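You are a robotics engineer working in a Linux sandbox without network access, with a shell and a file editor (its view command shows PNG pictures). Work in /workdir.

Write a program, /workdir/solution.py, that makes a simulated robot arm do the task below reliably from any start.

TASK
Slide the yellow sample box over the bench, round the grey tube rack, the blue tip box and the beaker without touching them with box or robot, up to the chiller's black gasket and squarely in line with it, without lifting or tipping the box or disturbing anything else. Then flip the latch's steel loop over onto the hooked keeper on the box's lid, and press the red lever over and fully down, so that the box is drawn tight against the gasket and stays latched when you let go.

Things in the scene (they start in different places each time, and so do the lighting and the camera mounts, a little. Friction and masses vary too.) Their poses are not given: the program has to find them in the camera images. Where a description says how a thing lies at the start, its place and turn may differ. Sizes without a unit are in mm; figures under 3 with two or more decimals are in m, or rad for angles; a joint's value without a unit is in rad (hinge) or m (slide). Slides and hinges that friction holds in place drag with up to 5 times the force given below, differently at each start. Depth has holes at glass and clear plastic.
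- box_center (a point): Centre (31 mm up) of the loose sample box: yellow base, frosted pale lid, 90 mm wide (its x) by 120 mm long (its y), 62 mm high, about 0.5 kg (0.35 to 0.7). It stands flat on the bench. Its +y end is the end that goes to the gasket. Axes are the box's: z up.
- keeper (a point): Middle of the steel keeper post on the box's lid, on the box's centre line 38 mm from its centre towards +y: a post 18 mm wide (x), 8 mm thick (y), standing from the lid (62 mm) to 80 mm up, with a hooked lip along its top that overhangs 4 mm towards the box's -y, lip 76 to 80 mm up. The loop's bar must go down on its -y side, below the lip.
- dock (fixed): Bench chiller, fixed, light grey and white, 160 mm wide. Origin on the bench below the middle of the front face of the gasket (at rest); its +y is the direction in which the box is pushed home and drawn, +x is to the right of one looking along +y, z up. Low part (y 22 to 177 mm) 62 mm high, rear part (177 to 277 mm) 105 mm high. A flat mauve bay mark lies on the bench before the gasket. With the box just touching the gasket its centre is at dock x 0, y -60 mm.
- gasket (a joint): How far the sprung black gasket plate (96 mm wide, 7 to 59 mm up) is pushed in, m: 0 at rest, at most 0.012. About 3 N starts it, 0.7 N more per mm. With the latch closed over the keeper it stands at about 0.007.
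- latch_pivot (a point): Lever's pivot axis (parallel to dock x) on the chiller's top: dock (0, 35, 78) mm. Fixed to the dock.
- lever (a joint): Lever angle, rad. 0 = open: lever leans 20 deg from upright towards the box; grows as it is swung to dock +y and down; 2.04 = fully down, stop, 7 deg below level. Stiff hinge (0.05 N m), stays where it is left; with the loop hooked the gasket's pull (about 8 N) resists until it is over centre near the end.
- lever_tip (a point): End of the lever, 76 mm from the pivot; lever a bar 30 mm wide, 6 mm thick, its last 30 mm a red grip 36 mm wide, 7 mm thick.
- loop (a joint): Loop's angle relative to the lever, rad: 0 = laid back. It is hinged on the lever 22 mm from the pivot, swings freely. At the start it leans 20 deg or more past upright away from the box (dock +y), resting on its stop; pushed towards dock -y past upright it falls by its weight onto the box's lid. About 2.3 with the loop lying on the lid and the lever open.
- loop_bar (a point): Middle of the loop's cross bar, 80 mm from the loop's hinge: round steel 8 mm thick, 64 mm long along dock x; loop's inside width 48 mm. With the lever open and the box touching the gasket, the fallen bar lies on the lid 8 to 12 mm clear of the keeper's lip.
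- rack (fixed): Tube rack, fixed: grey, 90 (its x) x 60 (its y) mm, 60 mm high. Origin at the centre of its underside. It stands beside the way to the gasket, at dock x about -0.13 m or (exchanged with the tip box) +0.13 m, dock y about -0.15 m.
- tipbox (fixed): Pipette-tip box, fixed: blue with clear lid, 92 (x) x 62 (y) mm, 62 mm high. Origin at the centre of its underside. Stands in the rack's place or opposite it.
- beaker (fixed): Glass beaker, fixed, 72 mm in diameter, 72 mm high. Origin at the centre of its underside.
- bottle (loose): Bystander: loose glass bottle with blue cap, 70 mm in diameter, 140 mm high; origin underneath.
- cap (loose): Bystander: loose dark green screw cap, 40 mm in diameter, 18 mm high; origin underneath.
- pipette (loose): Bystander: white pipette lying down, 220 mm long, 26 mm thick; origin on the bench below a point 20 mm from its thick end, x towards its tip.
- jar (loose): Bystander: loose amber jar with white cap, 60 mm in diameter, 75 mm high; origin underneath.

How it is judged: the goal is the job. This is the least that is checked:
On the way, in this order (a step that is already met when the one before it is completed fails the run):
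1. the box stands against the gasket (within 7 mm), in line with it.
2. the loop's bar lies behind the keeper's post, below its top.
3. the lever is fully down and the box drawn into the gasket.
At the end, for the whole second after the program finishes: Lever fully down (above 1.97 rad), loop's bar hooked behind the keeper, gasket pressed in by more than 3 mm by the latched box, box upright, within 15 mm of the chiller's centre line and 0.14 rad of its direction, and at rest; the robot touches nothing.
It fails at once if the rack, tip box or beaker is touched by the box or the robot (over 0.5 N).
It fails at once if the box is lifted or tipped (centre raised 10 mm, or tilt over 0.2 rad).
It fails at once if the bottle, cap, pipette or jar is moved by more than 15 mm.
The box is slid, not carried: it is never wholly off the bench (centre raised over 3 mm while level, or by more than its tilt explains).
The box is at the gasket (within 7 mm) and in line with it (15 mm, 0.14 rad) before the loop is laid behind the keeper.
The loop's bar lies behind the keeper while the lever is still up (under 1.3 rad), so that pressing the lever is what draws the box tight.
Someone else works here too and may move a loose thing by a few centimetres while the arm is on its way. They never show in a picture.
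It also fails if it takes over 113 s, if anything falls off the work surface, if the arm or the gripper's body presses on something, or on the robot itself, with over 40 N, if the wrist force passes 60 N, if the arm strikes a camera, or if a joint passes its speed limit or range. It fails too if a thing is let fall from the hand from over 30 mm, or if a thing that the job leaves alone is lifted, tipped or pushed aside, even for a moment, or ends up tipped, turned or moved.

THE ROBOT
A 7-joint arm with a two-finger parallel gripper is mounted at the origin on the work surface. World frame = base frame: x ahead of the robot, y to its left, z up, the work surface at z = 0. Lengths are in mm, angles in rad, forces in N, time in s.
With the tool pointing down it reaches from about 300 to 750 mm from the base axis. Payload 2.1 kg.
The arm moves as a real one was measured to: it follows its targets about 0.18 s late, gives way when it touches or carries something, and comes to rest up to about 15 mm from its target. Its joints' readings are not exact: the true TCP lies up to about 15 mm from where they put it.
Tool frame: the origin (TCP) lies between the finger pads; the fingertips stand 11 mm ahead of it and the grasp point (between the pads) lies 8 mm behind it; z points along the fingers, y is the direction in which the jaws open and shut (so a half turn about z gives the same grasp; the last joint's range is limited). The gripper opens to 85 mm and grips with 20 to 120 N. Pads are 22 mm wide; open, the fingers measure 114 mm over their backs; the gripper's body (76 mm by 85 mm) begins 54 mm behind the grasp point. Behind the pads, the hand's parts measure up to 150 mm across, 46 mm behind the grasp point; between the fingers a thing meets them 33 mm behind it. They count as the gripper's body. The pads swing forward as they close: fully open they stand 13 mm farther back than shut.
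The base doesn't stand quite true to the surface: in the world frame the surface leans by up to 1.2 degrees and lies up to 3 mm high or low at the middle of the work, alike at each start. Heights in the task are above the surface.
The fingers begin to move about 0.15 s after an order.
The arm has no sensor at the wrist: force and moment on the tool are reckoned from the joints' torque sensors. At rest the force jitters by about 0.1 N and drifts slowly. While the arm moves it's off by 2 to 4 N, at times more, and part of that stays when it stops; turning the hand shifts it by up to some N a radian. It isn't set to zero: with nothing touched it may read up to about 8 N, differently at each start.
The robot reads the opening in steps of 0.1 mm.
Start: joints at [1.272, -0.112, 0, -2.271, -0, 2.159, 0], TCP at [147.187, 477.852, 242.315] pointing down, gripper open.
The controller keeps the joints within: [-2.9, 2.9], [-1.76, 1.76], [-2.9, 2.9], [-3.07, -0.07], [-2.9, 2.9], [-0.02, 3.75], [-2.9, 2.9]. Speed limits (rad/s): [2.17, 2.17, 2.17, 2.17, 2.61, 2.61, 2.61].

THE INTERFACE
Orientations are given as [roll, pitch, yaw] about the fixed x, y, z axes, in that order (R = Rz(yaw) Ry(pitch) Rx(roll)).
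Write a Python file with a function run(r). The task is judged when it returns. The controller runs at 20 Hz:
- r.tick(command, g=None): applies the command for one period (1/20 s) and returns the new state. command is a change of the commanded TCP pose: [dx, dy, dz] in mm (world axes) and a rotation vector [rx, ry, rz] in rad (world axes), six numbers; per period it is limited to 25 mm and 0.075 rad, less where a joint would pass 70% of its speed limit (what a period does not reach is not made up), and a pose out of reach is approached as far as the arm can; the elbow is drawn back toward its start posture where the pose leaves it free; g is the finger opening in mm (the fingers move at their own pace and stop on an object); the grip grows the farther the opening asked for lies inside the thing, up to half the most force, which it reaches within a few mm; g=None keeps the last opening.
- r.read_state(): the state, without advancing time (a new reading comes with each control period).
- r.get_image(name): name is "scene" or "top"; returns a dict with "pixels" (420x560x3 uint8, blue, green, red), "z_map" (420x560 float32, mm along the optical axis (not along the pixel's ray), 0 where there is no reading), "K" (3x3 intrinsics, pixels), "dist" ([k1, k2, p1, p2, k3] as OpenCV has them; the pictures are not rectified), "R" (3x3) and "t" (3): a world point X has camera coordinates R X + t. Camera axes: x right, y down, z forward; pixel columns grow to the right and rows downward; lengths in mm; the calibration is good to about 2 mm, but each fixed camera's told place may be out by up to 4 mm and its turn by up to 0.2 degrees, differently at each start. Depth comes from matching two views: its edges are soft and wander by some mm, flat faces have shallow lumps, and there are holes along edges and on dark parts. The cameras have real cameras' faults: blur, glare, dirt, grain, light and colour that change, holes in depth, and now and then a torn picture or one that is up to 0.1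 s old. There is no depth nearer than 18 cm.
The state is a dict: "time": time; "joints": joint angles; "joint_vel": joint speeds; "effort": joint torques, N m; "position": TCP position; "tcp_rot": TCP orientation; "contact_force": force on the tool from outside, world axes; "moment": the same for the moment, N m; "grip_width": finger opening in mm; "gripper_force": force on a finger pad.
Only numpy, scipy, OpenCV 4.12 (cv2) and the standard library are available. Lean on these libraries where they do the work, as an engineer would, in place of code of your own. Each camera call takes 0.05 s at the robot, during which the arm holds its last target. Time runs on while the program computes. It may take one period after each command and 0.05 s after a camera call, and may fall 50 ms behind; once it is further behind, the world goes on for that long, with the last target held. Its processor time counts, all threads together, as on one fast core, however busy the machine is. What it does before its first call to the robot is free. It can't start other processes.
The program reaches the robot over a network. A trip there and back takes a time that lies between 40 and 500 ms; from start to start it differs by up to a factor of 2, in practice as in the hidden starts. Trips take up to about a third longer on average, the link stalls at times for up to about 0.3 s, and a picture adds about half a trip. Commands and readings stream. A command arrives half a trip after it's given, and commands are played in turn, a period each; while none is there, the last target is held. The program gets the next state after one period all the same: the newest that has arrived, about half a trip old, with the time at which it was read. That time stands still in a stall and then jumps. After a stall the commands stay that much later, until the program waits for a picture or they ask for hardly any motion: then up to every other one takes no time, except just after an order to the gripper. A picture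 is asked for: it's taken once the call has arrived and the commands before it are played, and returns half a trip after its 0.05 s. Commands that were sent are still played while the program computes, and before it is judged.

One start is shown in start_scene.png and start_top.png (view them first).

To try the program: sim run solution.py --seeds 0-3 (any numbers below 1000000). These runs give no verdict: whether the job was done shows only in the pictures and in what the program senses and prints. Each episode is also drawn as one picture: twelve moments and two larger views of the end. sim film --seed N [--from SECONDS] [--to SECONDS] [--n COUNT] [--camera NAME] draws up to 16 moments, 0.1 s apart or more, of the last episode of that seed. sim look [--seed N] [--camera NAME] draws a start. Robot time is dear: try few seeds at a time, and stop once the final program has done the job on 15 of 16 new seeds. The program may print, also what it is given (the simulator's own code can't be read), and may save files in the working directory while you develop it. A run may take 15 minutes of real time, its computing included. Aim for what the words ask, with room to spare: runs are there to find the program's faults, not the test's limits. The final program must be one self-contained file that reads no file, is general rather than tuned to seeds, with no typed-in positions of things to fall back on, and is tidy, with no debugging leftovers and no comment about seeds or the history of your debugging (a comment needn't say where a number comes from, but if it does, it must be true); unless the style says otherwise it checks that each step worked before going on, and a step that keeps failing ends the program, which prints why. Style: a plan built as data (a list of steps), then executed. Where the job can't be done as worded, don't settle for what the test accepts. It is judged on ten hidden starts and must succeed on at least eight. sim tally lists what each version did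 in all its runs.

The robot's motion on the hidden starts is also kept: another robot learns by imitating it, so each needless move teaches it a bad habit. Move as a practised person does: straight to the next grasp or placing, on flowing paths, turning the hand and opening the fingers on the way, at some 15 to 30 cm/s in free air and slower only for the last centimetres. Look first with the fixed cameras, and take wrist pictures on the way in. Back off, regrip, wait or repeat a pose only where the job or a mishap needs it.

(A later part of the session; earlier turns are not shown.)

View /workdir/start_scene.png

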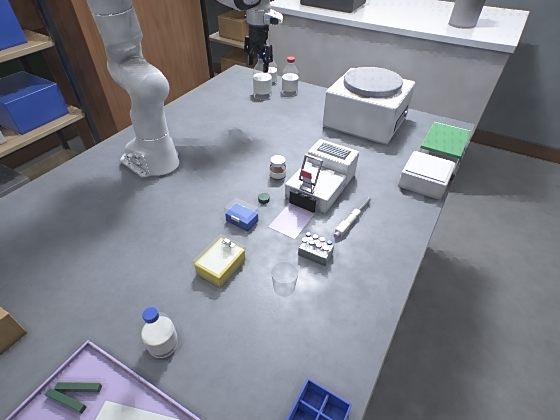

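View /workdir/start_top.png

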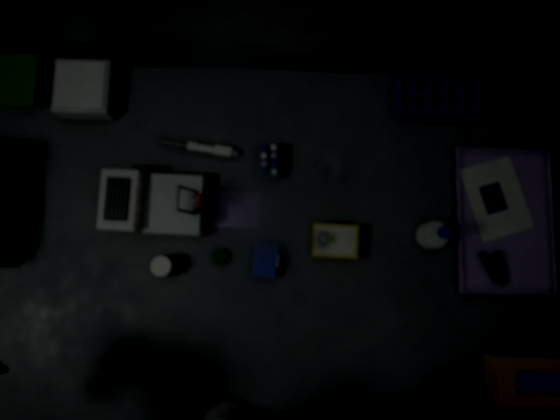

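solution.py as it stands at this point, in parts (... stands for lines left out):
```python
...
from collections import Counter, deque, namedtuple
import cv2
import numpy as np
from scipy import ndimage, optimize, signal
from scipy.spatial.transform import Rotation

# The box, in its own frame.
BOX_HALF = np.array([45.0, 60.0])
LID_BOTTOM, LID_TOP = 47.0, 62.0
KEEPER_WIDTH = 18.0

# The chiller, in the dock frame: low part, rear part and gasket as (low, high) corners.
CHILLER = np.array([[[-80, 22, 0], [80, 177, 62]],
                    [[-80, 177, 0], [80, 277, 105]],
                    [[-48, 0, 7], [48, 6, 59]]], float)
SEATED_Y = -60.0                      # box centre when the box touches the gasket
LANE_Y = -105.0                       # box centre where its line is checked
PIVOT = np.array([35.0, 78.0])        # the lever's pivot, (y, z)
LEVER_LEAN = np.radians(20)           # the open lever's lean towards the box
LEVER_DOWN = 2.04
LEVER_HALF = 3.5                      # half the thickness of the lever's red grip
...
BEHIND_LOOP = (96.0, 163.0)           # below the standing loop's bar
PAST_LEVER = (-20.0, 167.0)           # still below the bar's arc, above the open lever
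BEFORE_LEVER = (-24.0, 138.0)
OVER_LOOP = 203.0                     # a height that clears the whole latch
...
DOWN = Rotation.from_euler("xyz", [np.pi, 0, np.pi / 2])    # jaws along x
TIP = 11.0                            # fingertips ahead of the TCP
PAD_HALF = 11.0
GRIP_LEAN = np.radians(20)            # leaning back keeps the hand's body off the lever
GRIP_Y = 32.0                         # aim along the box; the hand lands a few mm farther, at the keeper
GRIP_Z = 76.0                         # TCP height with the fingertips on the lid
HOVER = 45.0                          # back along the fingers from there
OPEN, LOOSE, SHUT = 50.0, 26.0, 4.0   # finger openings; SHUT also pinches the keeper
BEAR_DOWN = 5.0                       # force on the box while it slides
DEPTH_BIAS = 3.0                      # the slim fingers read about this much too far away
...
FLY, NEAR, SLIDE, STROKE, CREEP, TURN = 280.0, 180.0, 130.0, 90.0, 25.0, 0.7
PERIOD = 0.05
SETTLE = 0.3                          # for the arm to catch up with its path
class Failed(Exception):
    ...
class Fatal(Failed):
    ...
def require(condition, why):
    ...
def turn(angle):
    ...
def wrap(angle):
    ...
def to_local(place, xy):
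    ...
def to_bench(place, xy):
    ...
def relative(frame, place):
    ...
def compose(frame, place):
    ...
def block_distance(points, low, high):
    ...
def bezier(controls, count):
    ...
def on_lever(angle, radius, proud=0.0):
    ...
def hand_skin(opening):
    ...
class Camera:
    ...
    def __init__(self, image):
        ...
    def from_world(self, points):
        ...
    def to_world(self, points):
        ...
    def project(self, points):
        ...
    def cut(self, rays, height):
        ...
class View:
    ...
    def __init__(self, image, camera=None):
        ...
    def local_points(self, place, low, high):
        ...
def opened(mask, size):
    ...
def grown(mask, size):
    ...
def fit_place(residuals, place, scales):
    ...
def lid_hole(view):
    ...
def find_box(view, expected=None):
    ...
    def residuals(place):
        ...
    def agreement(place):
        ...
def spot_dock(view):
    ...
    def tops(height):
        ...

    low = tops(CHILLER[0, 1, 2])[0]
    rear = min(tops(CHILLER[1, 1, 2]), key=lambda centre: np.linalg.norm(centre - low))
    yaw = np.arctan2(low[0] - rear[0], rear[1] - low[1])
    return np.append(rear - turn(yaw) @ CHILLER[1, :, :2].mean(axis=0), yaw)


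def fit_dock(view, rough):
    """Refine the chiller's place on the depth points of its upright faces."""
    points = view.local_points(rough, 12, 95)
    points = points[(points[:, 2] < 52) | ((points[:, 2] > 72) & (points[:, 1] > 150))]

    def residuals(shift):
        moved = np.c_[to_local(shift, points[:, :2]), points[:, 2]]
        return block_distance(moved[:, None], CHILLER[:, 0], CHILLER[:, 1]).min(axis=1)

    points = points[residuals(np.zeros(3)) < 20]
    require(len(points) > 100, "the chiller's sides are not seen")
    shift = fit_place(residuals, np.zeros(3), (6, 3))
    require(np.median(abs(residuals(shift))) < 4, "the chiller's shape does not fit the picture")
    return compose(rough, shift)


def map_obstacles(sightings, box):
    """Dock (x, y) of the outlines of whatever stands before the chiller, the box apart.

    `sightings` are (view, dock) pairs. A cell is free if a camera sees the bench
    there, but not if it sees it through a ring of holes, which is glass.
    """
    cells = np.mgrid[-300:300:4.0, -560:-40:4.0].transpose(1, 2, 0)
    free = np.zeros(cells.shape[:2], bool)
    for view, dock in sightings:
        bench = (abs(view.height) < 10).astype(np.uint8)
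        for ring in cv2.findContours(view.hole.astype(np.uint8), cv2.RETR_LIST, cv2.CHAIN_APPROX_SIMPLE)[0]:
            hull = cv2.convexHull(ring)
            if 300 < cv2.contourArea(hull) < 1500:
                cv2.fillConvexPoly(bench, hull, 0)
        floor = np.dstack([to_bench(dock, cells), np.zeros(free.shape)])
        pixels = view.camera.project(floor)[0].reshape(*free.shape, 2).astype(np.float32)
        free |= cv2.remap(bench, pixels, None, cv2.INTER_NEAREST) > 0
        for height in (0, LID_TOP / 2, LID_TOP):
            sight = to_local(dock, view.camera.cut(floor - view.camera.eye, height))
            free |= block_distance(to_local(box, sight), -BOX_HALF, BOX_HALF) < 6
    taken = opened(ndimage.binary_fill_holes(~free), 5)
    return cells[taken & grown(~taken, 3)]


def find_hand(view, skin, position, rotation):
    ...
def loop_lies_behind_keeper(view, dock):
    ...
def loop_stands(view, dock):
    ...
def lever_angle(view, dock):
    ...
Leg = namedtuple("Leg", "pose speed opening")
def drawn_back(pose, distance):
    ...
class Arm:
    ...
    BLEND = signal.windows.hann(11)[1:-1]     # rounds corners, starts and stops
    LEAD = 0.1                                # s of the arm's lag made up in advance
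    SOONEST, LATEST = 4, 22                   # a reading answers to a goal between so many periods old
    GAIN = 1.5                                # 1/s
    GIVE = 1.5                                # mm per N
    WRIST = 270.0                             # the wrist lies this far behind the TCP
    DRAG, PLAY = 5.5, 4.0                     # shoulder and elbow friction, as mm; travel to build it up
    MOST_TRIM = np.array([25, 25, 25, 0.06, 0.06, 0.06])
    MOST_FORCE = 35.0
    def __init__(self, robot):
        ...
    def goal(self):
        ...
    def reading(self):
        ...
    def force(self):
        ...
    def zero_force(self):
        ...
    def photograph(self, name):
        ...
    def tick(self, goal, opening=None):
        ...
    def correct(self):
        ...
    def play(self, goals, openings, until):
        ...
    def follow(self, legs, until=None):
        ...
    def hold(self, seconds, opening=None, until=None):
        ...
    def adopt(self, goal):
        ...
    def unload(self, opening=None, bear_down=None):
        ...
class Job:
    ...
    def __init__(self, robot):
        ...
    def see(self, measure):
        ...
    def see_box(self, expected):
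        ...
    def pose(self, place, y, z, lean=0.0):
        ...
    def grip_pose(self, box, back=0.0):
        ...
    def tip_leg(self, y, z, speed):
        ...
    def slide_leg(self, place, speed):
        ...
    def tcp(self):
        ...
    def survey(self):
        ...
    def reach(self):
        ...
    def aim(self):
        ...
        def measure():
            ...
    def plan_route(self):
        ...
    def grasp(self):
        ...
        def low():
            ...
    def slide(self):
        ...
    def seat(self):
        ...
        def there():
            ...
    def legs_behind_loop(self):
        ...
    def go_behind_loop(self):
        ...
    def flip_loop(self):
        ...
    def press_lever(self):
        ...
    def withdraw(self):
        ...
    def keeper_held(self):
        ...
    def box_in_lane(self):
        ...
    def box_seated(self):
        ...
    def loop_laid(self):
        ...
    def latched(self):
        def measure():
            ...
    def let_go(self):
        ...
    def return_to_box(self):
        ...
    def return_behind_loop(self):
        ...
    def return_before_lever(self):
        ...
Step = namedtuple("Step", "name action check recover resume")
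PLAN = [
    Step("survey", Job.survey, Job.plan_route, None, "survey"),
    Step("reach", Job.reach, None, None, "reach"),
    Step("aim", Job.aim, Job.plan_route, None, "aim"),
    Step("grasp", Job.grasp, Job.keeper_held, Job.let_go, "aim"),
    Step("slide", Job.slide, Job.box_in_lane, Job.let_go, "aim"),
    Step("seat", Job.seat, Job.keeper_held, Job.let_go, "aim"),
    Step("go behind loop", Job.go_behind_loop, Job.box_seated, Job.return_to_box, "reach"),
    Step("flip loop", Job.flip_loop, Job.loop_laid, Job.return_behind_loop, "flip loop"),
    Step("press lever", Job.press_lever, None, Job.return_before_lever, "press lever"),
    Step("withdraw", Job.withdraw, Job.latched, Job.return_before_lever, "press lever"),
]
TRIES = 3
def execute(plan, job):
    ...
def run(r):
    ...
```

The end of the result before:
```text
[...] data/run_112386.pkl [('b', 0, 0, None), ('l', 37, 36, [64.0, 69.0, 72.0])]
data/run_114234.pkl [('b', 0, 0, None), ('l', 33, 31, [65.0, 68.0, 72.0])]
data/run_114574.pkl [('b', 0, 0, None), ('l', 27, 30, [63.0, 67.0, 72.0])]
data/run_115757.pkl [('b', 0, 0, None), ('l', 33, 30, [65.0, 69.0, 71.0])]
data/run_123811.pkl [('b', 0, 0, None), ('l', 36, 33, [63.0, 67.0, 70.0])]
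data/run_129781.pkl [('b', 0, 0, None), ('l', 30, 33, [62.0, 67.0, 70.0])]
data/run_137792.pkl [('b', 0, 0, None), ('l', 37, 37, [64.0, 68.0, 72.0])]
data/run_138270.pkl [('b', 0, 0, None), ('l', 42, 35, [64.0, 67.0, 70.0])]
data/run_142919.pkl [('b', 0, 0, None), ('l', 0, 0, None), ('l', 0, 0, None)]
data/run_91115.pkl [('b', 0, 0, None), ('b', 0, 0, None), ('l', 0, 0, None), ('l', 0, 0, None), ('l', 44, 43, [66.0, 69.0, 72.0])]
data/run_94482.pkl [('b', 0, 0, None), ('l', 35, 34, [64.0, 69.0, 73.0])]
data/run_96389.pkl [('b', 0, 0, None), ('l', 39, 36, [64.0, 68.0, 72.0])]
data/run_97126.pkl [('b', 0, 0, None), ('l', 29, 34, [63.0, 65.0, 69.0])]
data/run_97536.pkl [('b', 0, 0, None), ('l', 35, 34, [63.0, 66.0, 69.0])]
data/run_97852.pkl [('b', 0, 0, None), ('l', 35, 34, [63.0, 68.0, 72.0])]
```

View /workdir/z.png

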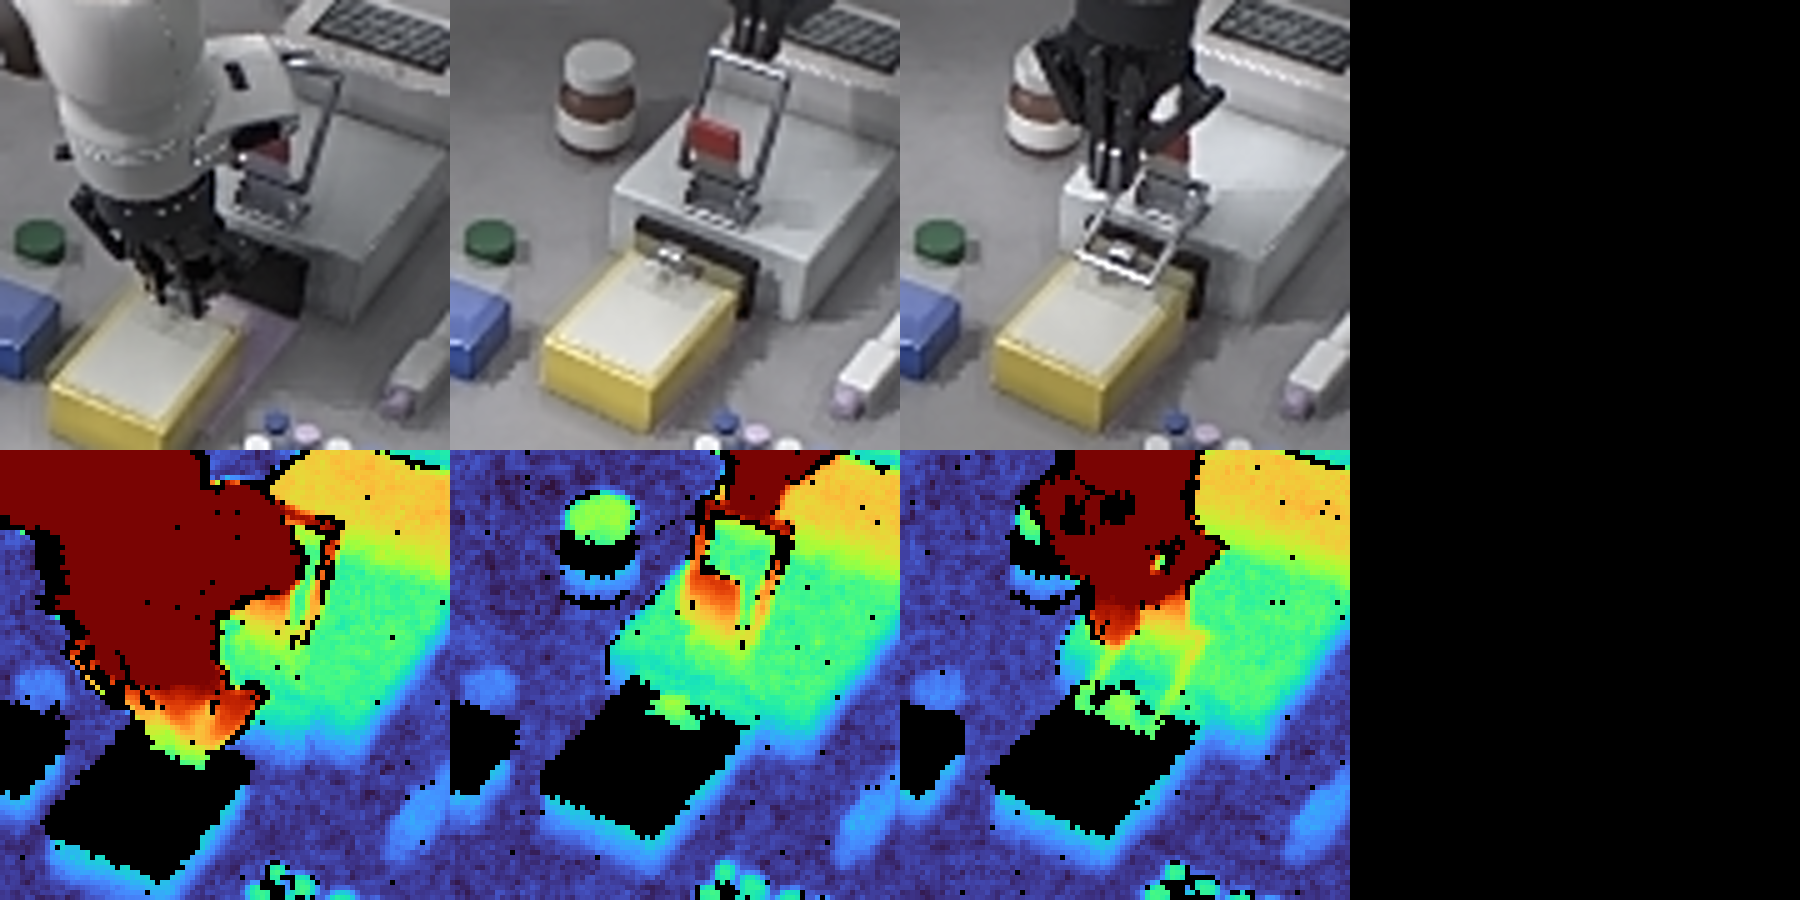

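```bash
cd /workdir; cat > dk.py <<'E'
from solution import *
import pickle,glob
np.set_printoptions(precision=1,suppress=True,linewidth=200)
S=np.array([1,1,100]);ims=[]
for f in sorted(glob.glob('data/run*')):
    D=pickle.load(open(f,'rb'));P=D['pics'];top,sc=View(P[0]['image']),View(P[1]['image'])
    r=spot_dock(top);kt=fit_dock(top,r);ks=fit_dock(sc,r)
    print(f,'rough',relative(ks,r)*S,'top',relative(ks,kt)*S,'again',relative(ks,fit_dock(sc,ks))*S,'later',[relative(ks,fit_dock(View(p['image'],sc.camera),ks))*S for p in P[2:3]+P[4:5]],sc.camera.origin[2].round(1),top.camera.origin[2].round(1))
    if '142919' in f or '97852' in f:
        row=[]
        for v,k in((sc,ks),(View(P[2]['image'],sc.camera),ks),(top,kt)):
            p=v.local_points(k,12,95);p=p[(p[:,2]<52)|((p[:,2]>72)&(p[:,1]>150))];im=np.full((720,500,3),255,np.uint8);px=lambda x,y:(int(250+2*x),int(620-2*y))
            for x,y,z in p: cv2.circle(im,px(x,y),1,(255,0,0) if z<52 else (0,0,255),-1)
            for a,b in CHILLER: cv2.rectangle(im,px(*a[:2]),px(*b[:2]),(0,160,0))
            row.append(im)
        ims.append(np.hstack(row))
cv2.imwrite('z.png',np.vstack(ims))
E
python3 dk.py
```

View /workdir/z.png

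```text
data/run_101103.pkl rough [1.3 0.9 1.9] top [1.1 4.6 0.3] again [-0. -0. -0.] later [array([-0.7, -0.3, -0.3]), array([-1.4,  0.7, -0.5])] -1.4 3.3
data/run_101205.pkl rough [ 4.9 -3.2  1. ] top [ 5.9  1.5 -0.1] again [-0.  0. -0.] later [array([-0.6,  0.7, -0.7]), array([-1.3,  0.1, -0.6])] 1.9 2.5
data/run_110239.pkl rough [-2.1 -5.2  0.6] top [0.5 0.9 0.5] again [-0.1  0.1 -0. ] later [array([-0.3,  0.5, -0.2]), array([-0.2,  1.7,  0.2])] 3.8 6.1
data/run_112386.pkl rough [ 1.5 -7.3  1.1] top [ 4.2 -3.7  1.2] again [0. 0. 0.] later [array([0.4, 0.5, 0. ]), array([ 1. ,  0.5, -0. ])] 1.2 4.8
data/run_114234.pkl rough [-5.8 -6.3 -1. ] top [-3.4 -3.  -1.6] again [-0.  0. -0.] later [array([-0.6,  0.7, -0.5]), array([-1. , -0.3, -1.1])] 2.7 5.2
data/run_114574.pkl rough [3.1 1.5 0. ] top [6.8 6.5 0.6] again [-0. -0. -0.] later [array([0.3, 0.3, 0.4]), array([-0.2, -0. , -0. ])] 8.3 4.2
data/run_115757.pkl rough [ 1.2 -1.3 -1.4] top [ 4.5  3.2 -1.2] again [-0.  0.  0.] later [array([-0.8, -0.1, -0.7]), array([-1. ,  0.6, -0.9])] 11.1 2.1
data/run_123811.pkl rough [-1.3 -9.5 -1. ] top [ 0.9 -4.2 -1.3] again [-0.   0.1 -0. ] later [array([-1.2, -0.8, -0.2]), array([-0.8, -0.7, -0.2])] 3.3 3.9
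data/run_129781.pkl rough [-5.8 -3.2 -1.3] top [-3.6  1.4 -0.9] again [-0.   0.1 -0. ] later [array([-1.1,  1.4, -0.3]), array([-1.2,  0.7, -0.7])] 1.7 8.6
data/run_137792.pkl rough [-1.9 -7.   0.8] top [ 0.4 -3.5  0.5] again [0. 0. 0.] later [array([-0. ,  0.2, -0.1]), array([0.6, 0.3, 0.1])] 3.1 3.1
data/run_138270.pkl rough [ 6.5 -2.1  0. ] top [ 8.   2.2 -0.7] again [-0.  0. -0.] later [array([-0.6, -0.3, -0.4]), array([-0.4, -0.7, -0.5])] 6.7 2.7
data/run_142919.pkl rough [-3.   3.7  1.8] top [-1.9  8.5  1. ] again [ 0. -0. -0.] later [array([-1.3,  0.6, -0.6]), array([-0.7, 20.5, -0.3])] 3.4 2.1
data/run_91115.pkl rough [ 1.7 -6.9  0.1] top [ 5.2 -4.5  0.5] again [-0.  0.  0.] later [array([0.9, 0. , 0.4]), array([1.3, 0.2, 0.5])] 2.2 3.6
data/run_94482.pkl rough [-5.2  4.  -0.4] top [-2.5  8.6 -0.5] again [-0. -0. -0.] later [array([-1.5, -0. , -0.7]), array([-1.9,  0.4, -0.6])] 2.8 2.7
data/run_96389.pkl rough [ 1.1 -1.   0.8] top [ 2.5  4.8 -0.5] again [-0.1  0.  -0. ] later [array([ 1.5, -1.2,  0.8]), array([ 1.3, -0.3,  1.2])] 4.6 8.8
data/run_97126.pkl rough [ 5.3 -6.4  0.1] top [ 8.9 -1.7 -0.2] again [-0.  0. -0.] later [array([-0.4,  0.6, -0.3]), array([-0.7,  0.3, -0.4])] 5.6 4.7
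data/run_97536.pkl rough [-6.4 -0.3  0. ] top [-1.7  4.   1.1] again [ 0. -0.  0.] later [array([-0. ,  0.4, -0. ]), array([ 0.1, -0.1, -0.5])] 2.0 4.5
data/run_97852.pkl rough [-5.4 -5.5  1.1] top [-1.  -1.7  2. ] again [0. 0. 0.] later [array([ 0.1, -1. ,  0.8]), array([-0.6,  1. ,  0. ])] 1.1 1.3
```

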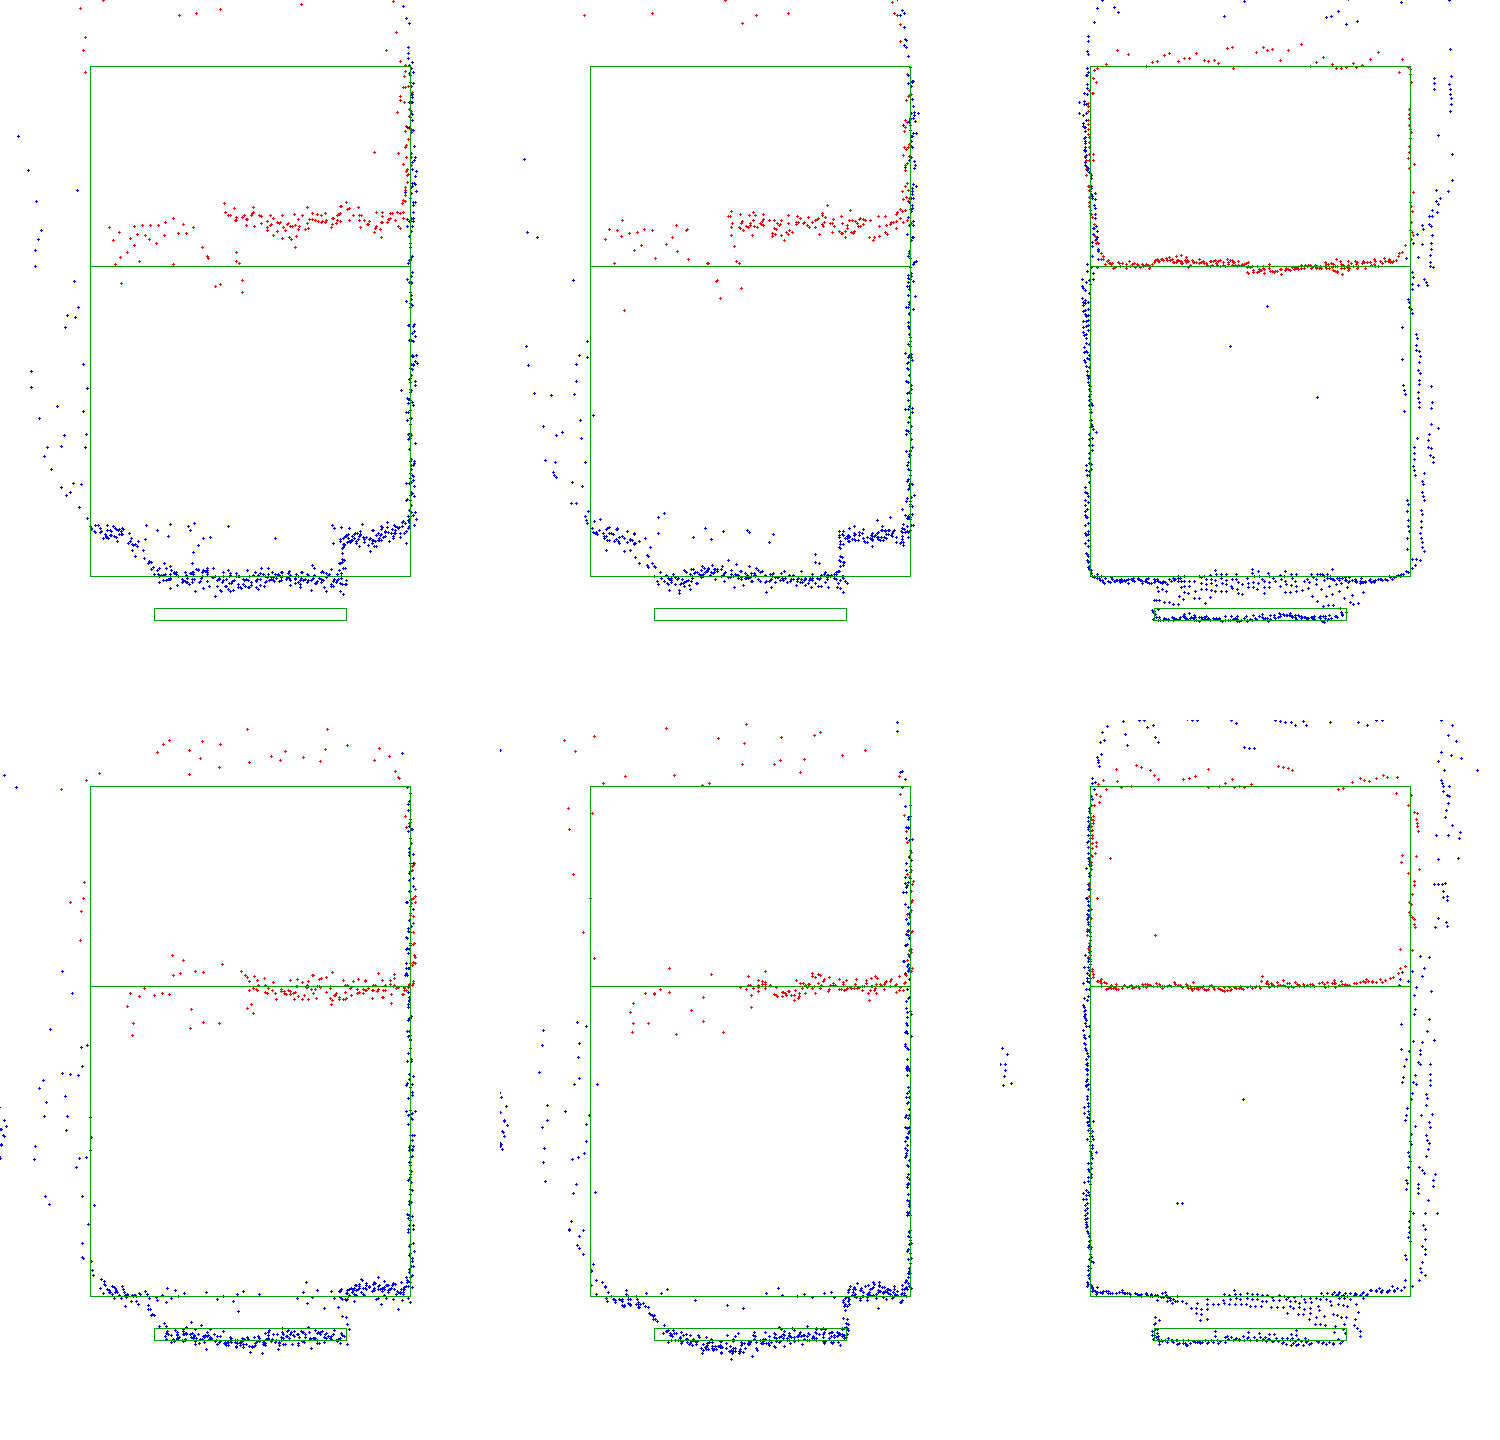

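```bash
cd /workdir; python3 - <<'E'
s=open('solution.py').read()
def rep(a,b):
    global s
    assert s.count(a)==1,(s.count(a),a)
    s=s.replace(a,b)
rep("""# The chiller, in the dock frame: low part, rear part and gasket as (low, high) corners.
CHILLER = np.array([[[-80, 22, 0], [80, 177, 62]],""","""# The chiller, in the dock frame: low part, rear part and gasket as (low, high) corners.
# The blocks overlap, so that they make one solid with no inner faces.
CHILLER = np.array([[[-80, 22, 0], [80, 277, 62]],""")
rep("[48, 6, 59]","[48, 60, 59]")
a=s.index("def fit_dock");b=s.index("def map_obstacles")
s=s[:a]+'''def fit_dock(view, rough):
    """Refine the chiller's place on the depth points of its upright faces.

    The gasket's face can pass for the front behind it, so the fit starts from several places.
    """
    points = view.local_points(rough, 12, 95)
    points = points[(points[:, 2] < 52) | ((points[:, 2] > 72) & (points[:, 1] > 140))]

    def residuals(shift):
        moved = np.c_[to_local(shift, points[:, :2]), points[:, 2]]
        return block_distance(moved[:, None], CHILLER[:, 0], CHILLER[:, 1]).min(axis=1)

    def agreement(shift):
        return np.mean(abs(residuals(shift)) < 5)

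    points = points[residuals(np.zeros(3)) < 30]
    require(len(points) > 100, "the chiller's sides are not seen")
    shift = max((fit_place(residuals, np.array([0.0, y, 0.0]), (6, 3)) for y in (-20, 0, 20)), key=agreement)
    require(agreement(shift) > 0.6, "the chiller's shape does not fit the picture")
    return compose(rough, shift)


'''+s[b:]
open('solution.py','w').write(s)
E
cat > dk2.py <<'E'
from solution import *
import pickle,glob,time
np.set_printoptions(precision=1,suppress=True,linewidth=200)
rng=np.random.default_rng(0);S=np.array([1,1,100])
def ag(view,k):
    p=view.local_points(k,12,95);p=p[(p[:,2]<52)|((p[:,2]>72)&(p[:,1]>140))];d=block_distance(p[:,None],CHILLER[:,0],CHILLER[:,1]).min(1);return np.mean(abs(d[d<30])<5)
for f in sorted(glob.glob('data/run*')+glob.glob('data/cap*')):
    D=pickle.load(open(f,'rb'))
    top,sc=(View(p['image']) for p in D['pics'][:2]) if 'pics' in D else (View(D[n][0]) for n in('top','scene'))
    r=spot_dock(top);t=time.time();kt=fit_dock(top,r);ks=fit_dock(sc,r);t=time.time()-t
    w=np.abs([relative(ks,fit_dock(sc,compose(ks,rng.uniform(-1,1,3)*[15,25,.04])))*S for i in range(8)]).max(0)
    print(f[5:15],'agree %.2f top %.2f wrong %.2f'%(ag(sc,ks),ag(top,kt),ag(sc,compose(ks,[0,-21,0]))),'worst',w,'top',relative(ks,kt)*S,'old',relative(ks,D['dock'])*S if 'dock' in D else '','%.2f'%t)
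E
python3 dk2.py
```

```text
cap_-10005 agree 0.86 top 0.79 wrong 0.34 worst [0. 0. 0.] top [-0.8  4.5  1.8] old  0.07
cap_-10120 agree 0.88 top 0.73 wrong 0.37 worst [0. 0. 0.] top [6.8 1.9 0.3] old  0.07
cap_-10231 agree 0.86 top 0.78 wrong 0.35 worst [0. 0. 0.] top [-0.9  2.8  1.7] old  0.07
cap_-10376 agree 0.82 top 0.69 wrong 0.36 worst [0.1 0.2 0.1] top [ 3.4 -2.5  0.5] old  0.07
cap_-10657 agree 0.84 top 0.81 wrong 0.35 worst [0.  0.2 0. ] top [ 3.3 -0.7 -0.4] old  0.07
cap_-10839 agree 0.79 top 0.79 wrong 0.40 worst [0.1 0.1 0. ] top [-0.5 -0.2  0.9] old  0.07
cap_-10869 agree 0.84 top 0.77 wrong 0.37 worst [0.  0.1 0. ] top [3.2 1.2 0.3] old  0.07
cap_-10984 agree 0.85 top 0.82 wrong 0.32 worst [0.1 0.1 0. ] top [ 0.3 -2.1  0.9] old  0.07
cap_-11575 agree 0.88 top 0.76 wrong 0.37 worst [0.  0.1 0. ] top [ 5.6  3.1 -0.7] old  0.07
cap_-12057 agree 0.86 top 0.77 wrong 0.34 worst [0.  0.1 0. ] top [ 6.6  2.8 -0.8] old  0.08
cap_-12120 agree 0.83 top 0.78 wrong 0.33 worst [0. 0. 0.] top [2.  3.3 0.6] old  0.07
cap_-12767 agree 0.84 top 0.80 wrong 0.36 worst [0. 0. 0.] top [-1.8 -2.1 -0.5] old  0.07
cap_-12922 agree 0.88 top 0.74 wrong 0.36 worst [0. 0. 0.] top [7.1 2.1 0.8] old  0.07
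cap_-12936 agree 0.81 top 0.78 wrong 0.29 worst [0. 0. 0.] top [0.8 0.2 0.5] old  0.07
cap_-13779 agree 0.88 top 0.76 wrong 0.33 worst [0.  0.1 0. ] top [ 0.6 -3.7  0.5] old  0.07
cap_-14126 agree 0.86 top 0.76 wrong 0.31 worst [0.  0.1 0. ] top [-3.9 -0.2 -1.2] old  0.07
cap_-85507 agree 0.85 top 0.75 wrong 0.33 worst [0.  0.1 0. ] top [-2.  -3.9  0.6] old  0.08
cap_-91863 agree 0.87 top 0.72 wrong 0.37 worst [0.1 0.  0. ] top [0.6 3.5 0.8] old  0.07
cap_-94482 agree 0.80 top 0.76 wrong 0.26 worst [0.1 0.1 0.1] top [-1.2  8.4  0.1] old  0.07
cap_-97126 agree 0.85 top 0.77 wrong 0.28 worst [0.1 0.  0.1] top [ 9.6 -1.2  0.2] old  0.08
run_101103 agree 0.85 top 0.72 wrong 0.38 worst [0. 0. 0.] top [1.9 4.8 0.7] old [ 0.7 -0.2  0.4] 0.06
run_101205 agree 0.88 top 0.73 wrong 0.37 worst [0.  0.1 0. ] top [6.8 1.9 0.3] old [ 0.7 -0.4  0.3] 0.07
run_110239 agree 0.84 top 0.78 wrong 0.37 worst [0. 0. 0.] top [1.  0.6 0.7] old [ 0.5 -0.6  0.2] 0.08
run_112386 agree 0.90 top 0.76 wrong 0.35 worst [0.1 0.  0. ] top [ 4.4 -3.5  1.2] old [ 0.3 -0.3  0.1] 0.07
run_114234 agree 0.81 top 0.77 wrong 0.32 worst [0. 0. 0.] top [-2.7 -3.1 -1.3] old [ 0.5 -0.4  0.3] 0.07
run_114574 agree 0.81 top 0.71 wrong 0.36 worst [0.  0.1 0. ] top [7.2 6.2 0.8] old [ 0.2 -0.6  0.1] 0.07
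run_115757 agree 0.88 top 0.76 wrong 0.37 worst [0. 0. 0.] top [ 5.6  3.1 -0.7] old [ 0.4 -0.5  0.2] 0.08
run_123811 agree 0.82 top 0.75 wrong 0.45 worst [0.  0.1 0. ] top [ 1.8 -4.1 -1. ] old [ 0.6 -0.3  0.3] 0.07
run_129781 agree 0.84 top 0.73 wrong 0.36 worst [0.  0.1 0. ] top [-3.   1.1 -0.7] old [ 0.4 -0.6  0.2] 0.07
run_137792 agree 0.88 top 0.76 wrong 0.33 worst [0. 0. 0.] top [ 0.6 -3.7  0.5] old [ 0.1 -0.3  0.1] 0.07
run_138270 agree 0.86 top 0.76 wrong 0.34 worst [0. 0. 0.] top [ 8.4  1.8 -0.7] old [ 0.1 -0.6  0. ] 0.08
run_142919 agree 0.83 top 0.77 wrong 0.34 worst [0.1 0.3 0.1] top [ -1.8 -12.    1. ] old [  0.1 -21.    0. ] 0.08
run_91115. agree 0.86 top 0.72 wrong 0.33 worst [0.  0.1 0. ] top [ 5.3 -4.7  0.5] old [ 0.2 -0.4  0.1] 0.07
run_94482. agree 0.80 top 0.76 wrong 0.26 worst [0.2 0.1 0.1] top [-1.2  8.4  0.1] old [ 0.9 -0.6  0.5] 0.07
run_96389. agree 0.82 top 0.83 wrong 0.35 worst [0. 0. 0.] top [ 3.1  4.4 -0.3] old [ 0.5 -0.6  0.2] 0.07
run_97126. agree 0.85 top 0.77 wrong 0.28 worst [0.1 0.1 0.1] top [ 9.6 -1.2  0.2] old [ 0.8 -0.7  0.5] 0.08
run_97536. agree 0.86 top 0.75 wrong 0.37 worst [0. 0. 0.] top [-1.   4.1  1.4] old [ 0.6 -0.4  0.3] 0.07
run_97852. agree 0.82 top 0.77 wrong 0.31 worst [0.  0.1 0. ] top [-0.8 -2.2  2. ] old [ 0.1 -0.7  0.1] 0.08
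```

```bash
cd /workdir; sed -i 's/require(agreement(shift) > 0.6,/require(agreement(shift) > 0.5,/' solution.py; md5sum solution.py; for s in 109 200-203 204-207; do sim run solution.py --seeds $s | grep -v -e printed -e drawn, ; done
```

```text
98a2f3cd7c71ef827adcbb8192f73e5a  solution.py
seed 109: ran (25.56 s, 0.22 s of it while the program computed)
  peaks (forces smoothed over 0.04 s; joint_speed as a share of its limit): {'wrist_N': 21.12, 'joint_speed': 0.55}
    Latched: lever at 2.02 rad, box drawn in 6.1 mm, 0.1 mm aside and 0.02 rad askew.
1 run
seed 200: ran (24.37 s, 0.28 s of it while the program computed)
  peaks (forces smoothed over 0.04 s; joint_speed as a share of its limit): {'wrist_N': 19.0, 'joint_speed': 0.54}
    Latched: lever at 2.04 rad, box drawn in 5.1 mm, 1.5 mm aside and 0.02 rad askew.
seed 201: ran (25.79 s, 0.3 s of it while the program computed)
  peaks (forces smoothed over 0.04 s; joint_speed as a share of its limit): {'wrist_N': 22.2, 'joint_speed': 0.52}
    Latched: lever at 2.04 rad, box drawn in 3.9 mm, -3.1 mm aside and 0.00 rad askew.
seed 202: ran (24.42 s, 0.33 s of it while the program computed)
  peaks (forces smoothed over 0.04 s; joint_speed as a share of its limit): {'wrist_N': 17.48, 'joint_speed': 0.51}
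    Latched: lever at 2.02 rad, box drawn in 4.4 mm, -2.5 mm aside and 0.00 rad askew.
seed 203: ran (24.34 s, 0.32 s of it while the program computed)
  peaks (forces smoothed over 0.04 s; joint_speed as a share of its limit): {'wrist_N': 18.02, 'joint_speed': 0.57}
    Latched: lever at 2.02 rad, box drawn in 5.6 mm, -1.6 mm aside and -0.00 rad askew.
4 run
seed 204: ran (26.06 s, 0.25 s of it while the program computed)
  peaks (forces smoothed over 0.04 s; joint_speed as a share of its limit): {'wrist_N': 18.35, 'joint_speed': 0.63}
    Latched: lever at 2.02 rad, box drawn in 6.2 mm, -1.8 mm aside and 0.01 rad askew.
seed 205: ran (24.67 s, 0.25 s of it while the program computed)
  peaks (forces smoothed over 0.04 s; joint_speed as a share of its limit): {'wrist_N': 18.07, 'joint_speed': 0.61}
    Latched: lever at 2.04 rad, box drawn in 5.8 mm, -1.1 mm aside and -0.00 rad askew.
seed 206: ran (25.72 s, 0.25 s of it while the program computed)
  peaks (forces smoothed over 0.04 s; joint_speed as a share of its limit): {'wrist_N': 21.31, 'joint_speed': 0.55}
    Latched: lever at 2.02 rad, box drawn in 5.9 mm, -3.9 mm aside and -0.02 rad askew.
seed 207: ran (23.51 s, 0.25 s of it while the program computed)
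  peaks (forces smoothed over 0.04 s; joint_speed as a share of its limit): {'wrist_N': 17.35, 'joint_speed': 0.52}
    Latched: lever at 2.04 rad, box drawn in 4.0 mm, -0.5 mm aside and -0.01 rad askew.
4 run
```

```bash
cd /workdir; for s in 208-211 212-215; do sim run solution.py --seeds $s | grep -v -e printed -e drawn, ; done
python3 - <<'E'
import cv2,glob,numpy as np
ims=[]
for s in range(200,216):
    im=cv2.imread(glob.glob(f'/workdir/pics/film_*_{s}.png')[0]);c=cv2.resize(im[775:1035,810:1070],None,fx=1.75,fy=1.75,interpolation=cv2.INTER_CUBIC)
    cv2.putText(c,str(s),(5,20),0,.7,(0,255,255),2);ims.append(c)
cv2.imwrite('/workdir/z.png',np.vstack([np.hstack(ims[i:i+4]) for i in range(0,16,4)]))
E
sim tally solution.py; md5sum solution.py; grep -n -i -e seed -e 'open(' -e debug solution.py
```

View /workdir/z.png

```text
seed 208: ran (36.99 s, 0.24 s of it while the program computed)
  peaks (forces smoothed over 0.04 s; joint_speed as a share of its limit): {'wrist_N': 16.32, 'joint_speed': 0.5}
    go behind loop: the box is -2 mm aside, 7 mm short and -0.03 rad askew; trying again
    Latched: lever at 2.06 rad, box drawn in 2.7 mm, 4.6 mm aside and 0.02 rad askew.
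seed 209: ran (24.58 s, 0.24 s of it while the program computed)
  peaks (forces smoothed over 0.04 s; joint_speed as a share of its limit): {'wrist_N': 17.14, 'joint_speed': 0.55}
    Latched: lever at 2.02 rad, box drawn in 6.0 mm, -0.5 mm aside and 0.00 rad askew.
seed 210: ran (24.12 s, 0.25 s of it while the program computed)
  peaks (forces smoothed over 0.04 s; joint_speed as a share of its limit): {'wrist_N': 16.38, 'joint_speed': 0.56}
    Latched: lever at 2.04 rad, box drawn in 6.3 mm, -2.0 mm aside and -0.01 rad askew.
seed 211: ran (23.94 s, 0.19 s of it while the program computed)
  peaks (forces smoothed over 0.04 s; joint_speed as a share of its limit): {'wrist_N': 17.88, 'joint_speed': 0.58}
    Latched: lever at 2.04 rad, box drawn in 4.7 mm, -2.6 mm aside and -0.01 rad askew.
4 run
seed 212: ran (24.84 s, 0.27 s of it while the program computed)
  peaks (forces smoothed over 0.04 s; joint_speed as a share of its limit): {'wrist_N': 16.71, 'joint_speed': 0.51}
    Latched: lever at 2.02 rad, box drawn in 5.1 mm, -0.4 mm aside and 0.01 rad askew.
seed 213: ran (23.74 s, 0.27 s of it while the program computed)
  peaks (forces smoothed over 0.04 s; joint_speed as a share of its limit): {'wrist_N': 18.44, 'joint_speed': 0.54}
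    Latched: lever at 2.04 rad, box drawn in 4.7 mm, -0.3 mm aside and -0.01 rad askew.
seed 214: ran (25.22 s, 0.27 s of it while the program computed)
  peaks (forces smoothed over 0.04 s; joint_speed as a share of its limit): {'wrist_N': 18.23, 'joint_speed': 0.49}
    Latched: lever at 2.04 rad, box drawn in 6.0 mm, -1.3 mm aside and 0.01 rad askew.
seed 215: ran (24.67 s, 0.28 s of it while the program computed)
  peaks (forces smoothed over 0.04 s; joint_speed as a share of its limit): {'wrist_N': 14.92, 'joint_speed': 0.51}
    Latched: lever at 2.04 rad, box drawn in 4.9 mm, -1.4 mm aside and 0.00 rad askew.
4 run
version 1, cap.py: 4 runs, on seeds 0-3; peak wrist force 0 N, highest fall 0 mm, largest shift of a thing to be left alone 0 mm
version 2, e1.py: 1 runs, on seeds 2; peak wrist force 12 N, highest fall 0 mm, largest shift of a thing to be left alone 0 mm
version 3, cap.py: 16 runs, on seeds 4-19; peak wrist force 0 N, highest fall 0 mm, largest shift of a thing to be left alone 0 mm
version 4, rec.py: 2 runs, on seeds 0-1; peak wrist force 24 N, highest fall 0 mm, largest shift of a thing to be left alone 0 mm
version 5, rec.py: 19 runs, on seeds 9-10,13,20-21,23-27,30-33,109; peak wrist force 27 N, highest fall 0 mm, largest shift of a thing to be left alone 0 mm
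version 6, fault.py: 1 runs, on seeds 22; peak wrist force 20 N, highest fall 0 mm, largest shift of a thing to be left alone 0 mm
version 7, solution.py: 16 runs, on seeds 100-115; peak wrist force 20 N, highest fall 0 mm, largest shift of a thing to be left alone 0 mm
version 8, solution.py as it stands: 17 runs, on seeds 109,200-215; peak wrist force 22 N, highest fall 0 mm, largest shift of a thing to be left alone 0 mm
98a2f3cd7c71ef827adcbb8192f73e5a  solution.py
```

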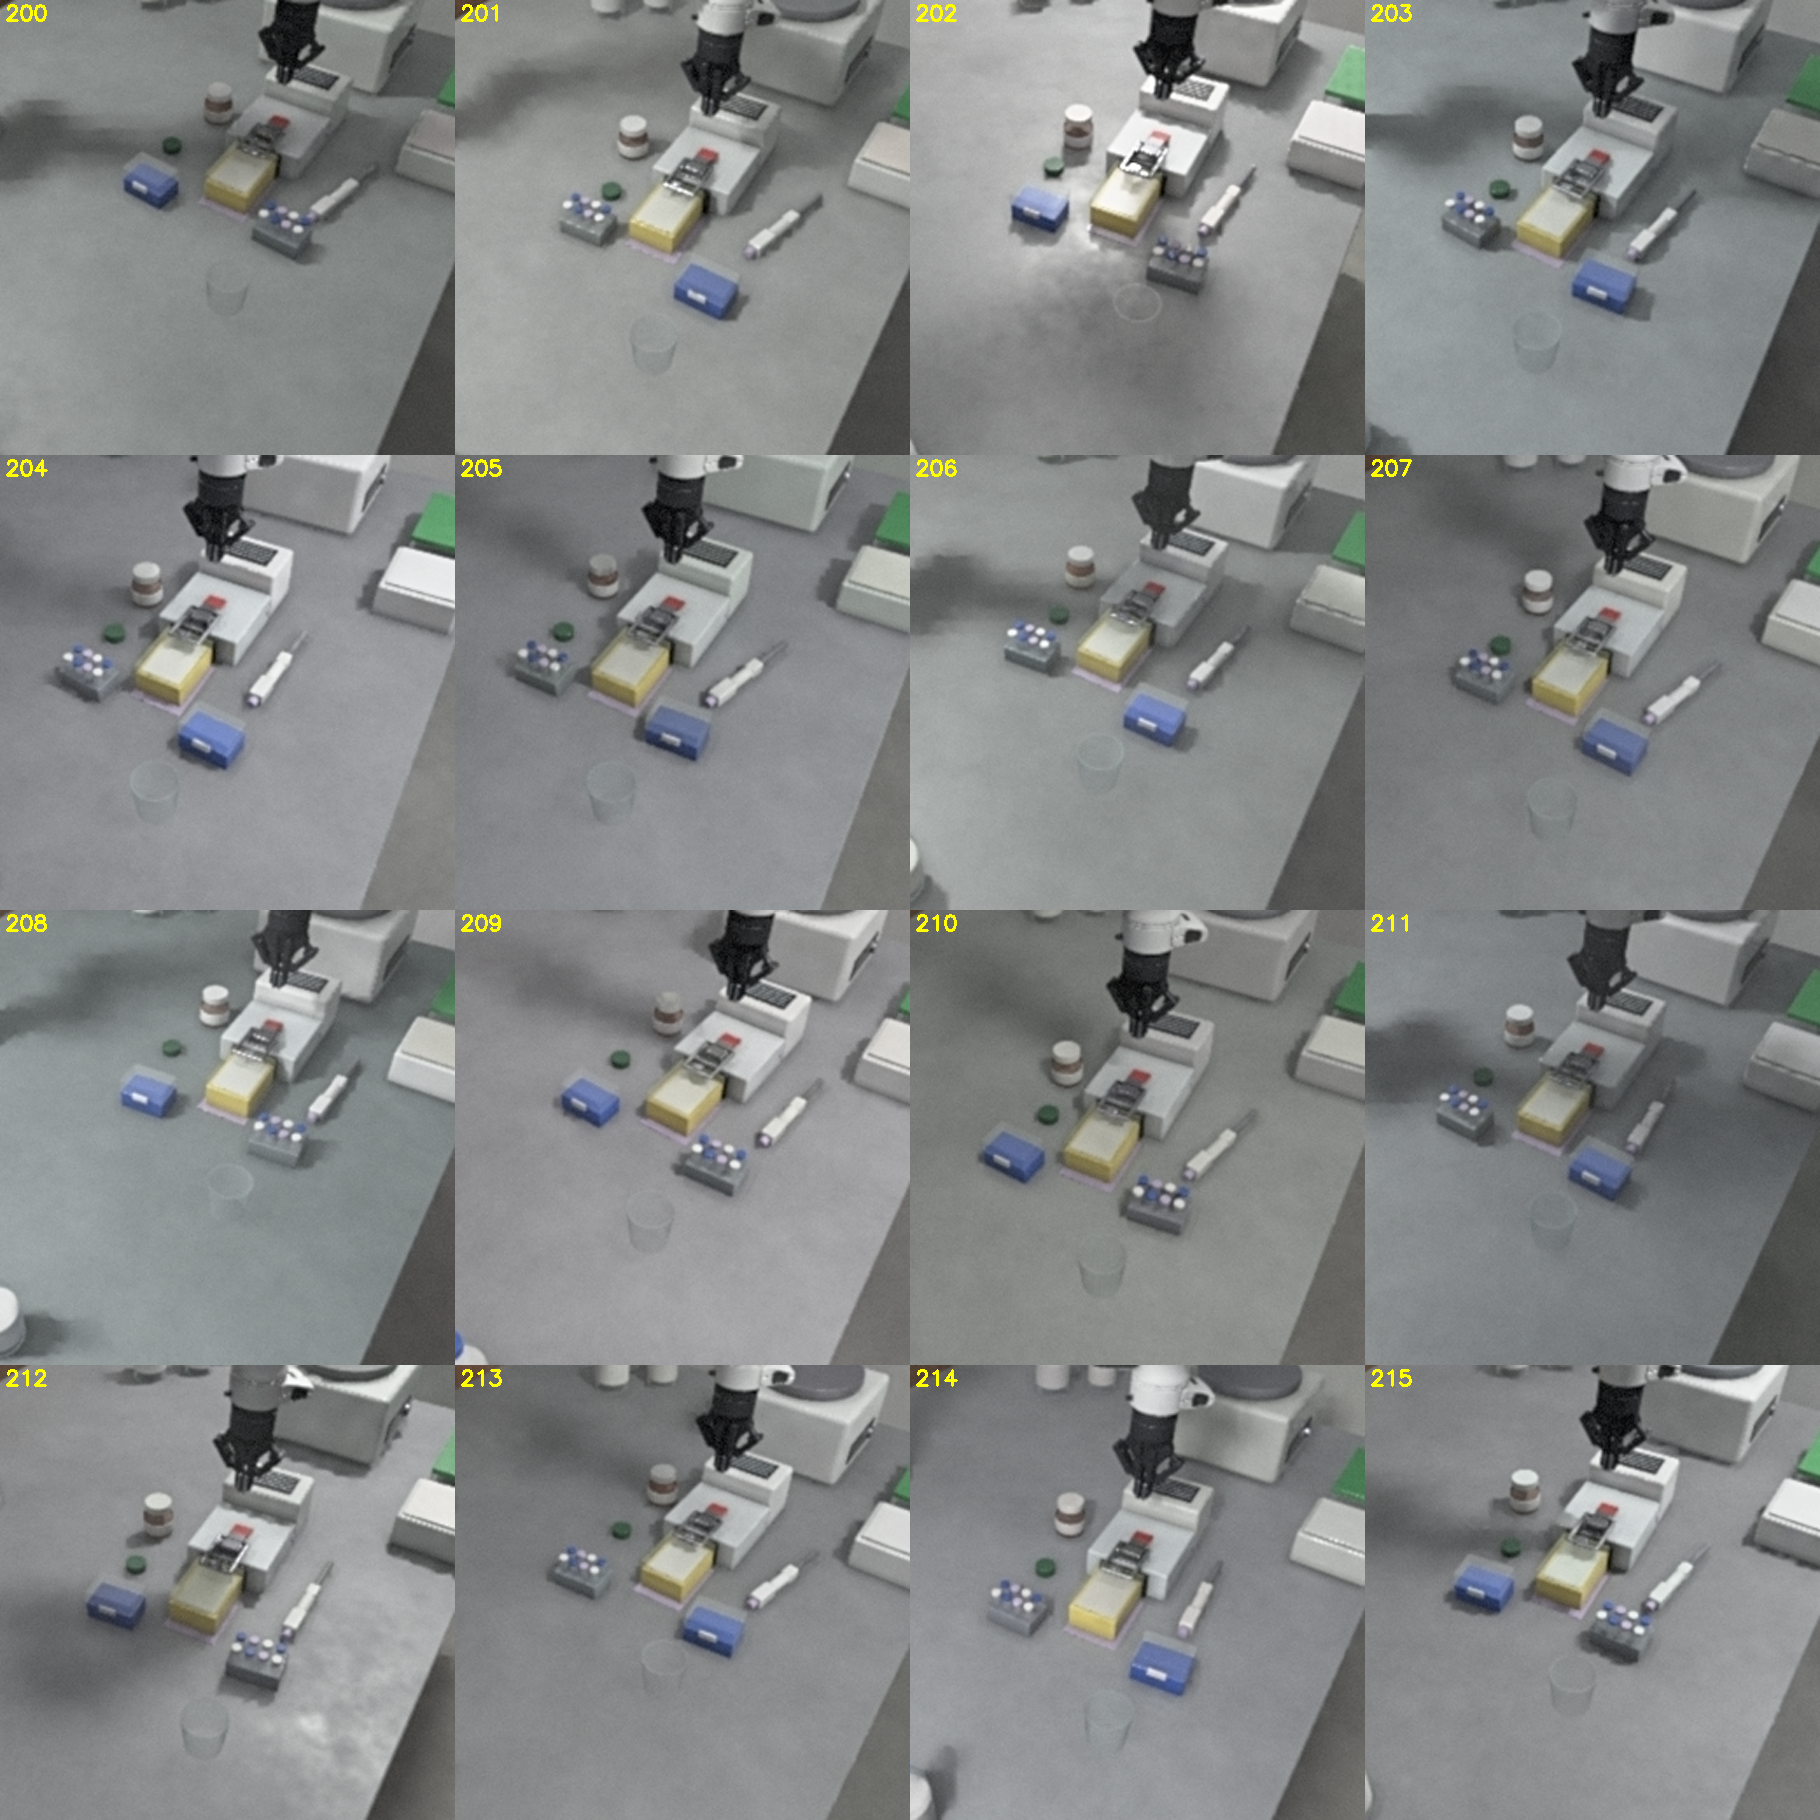

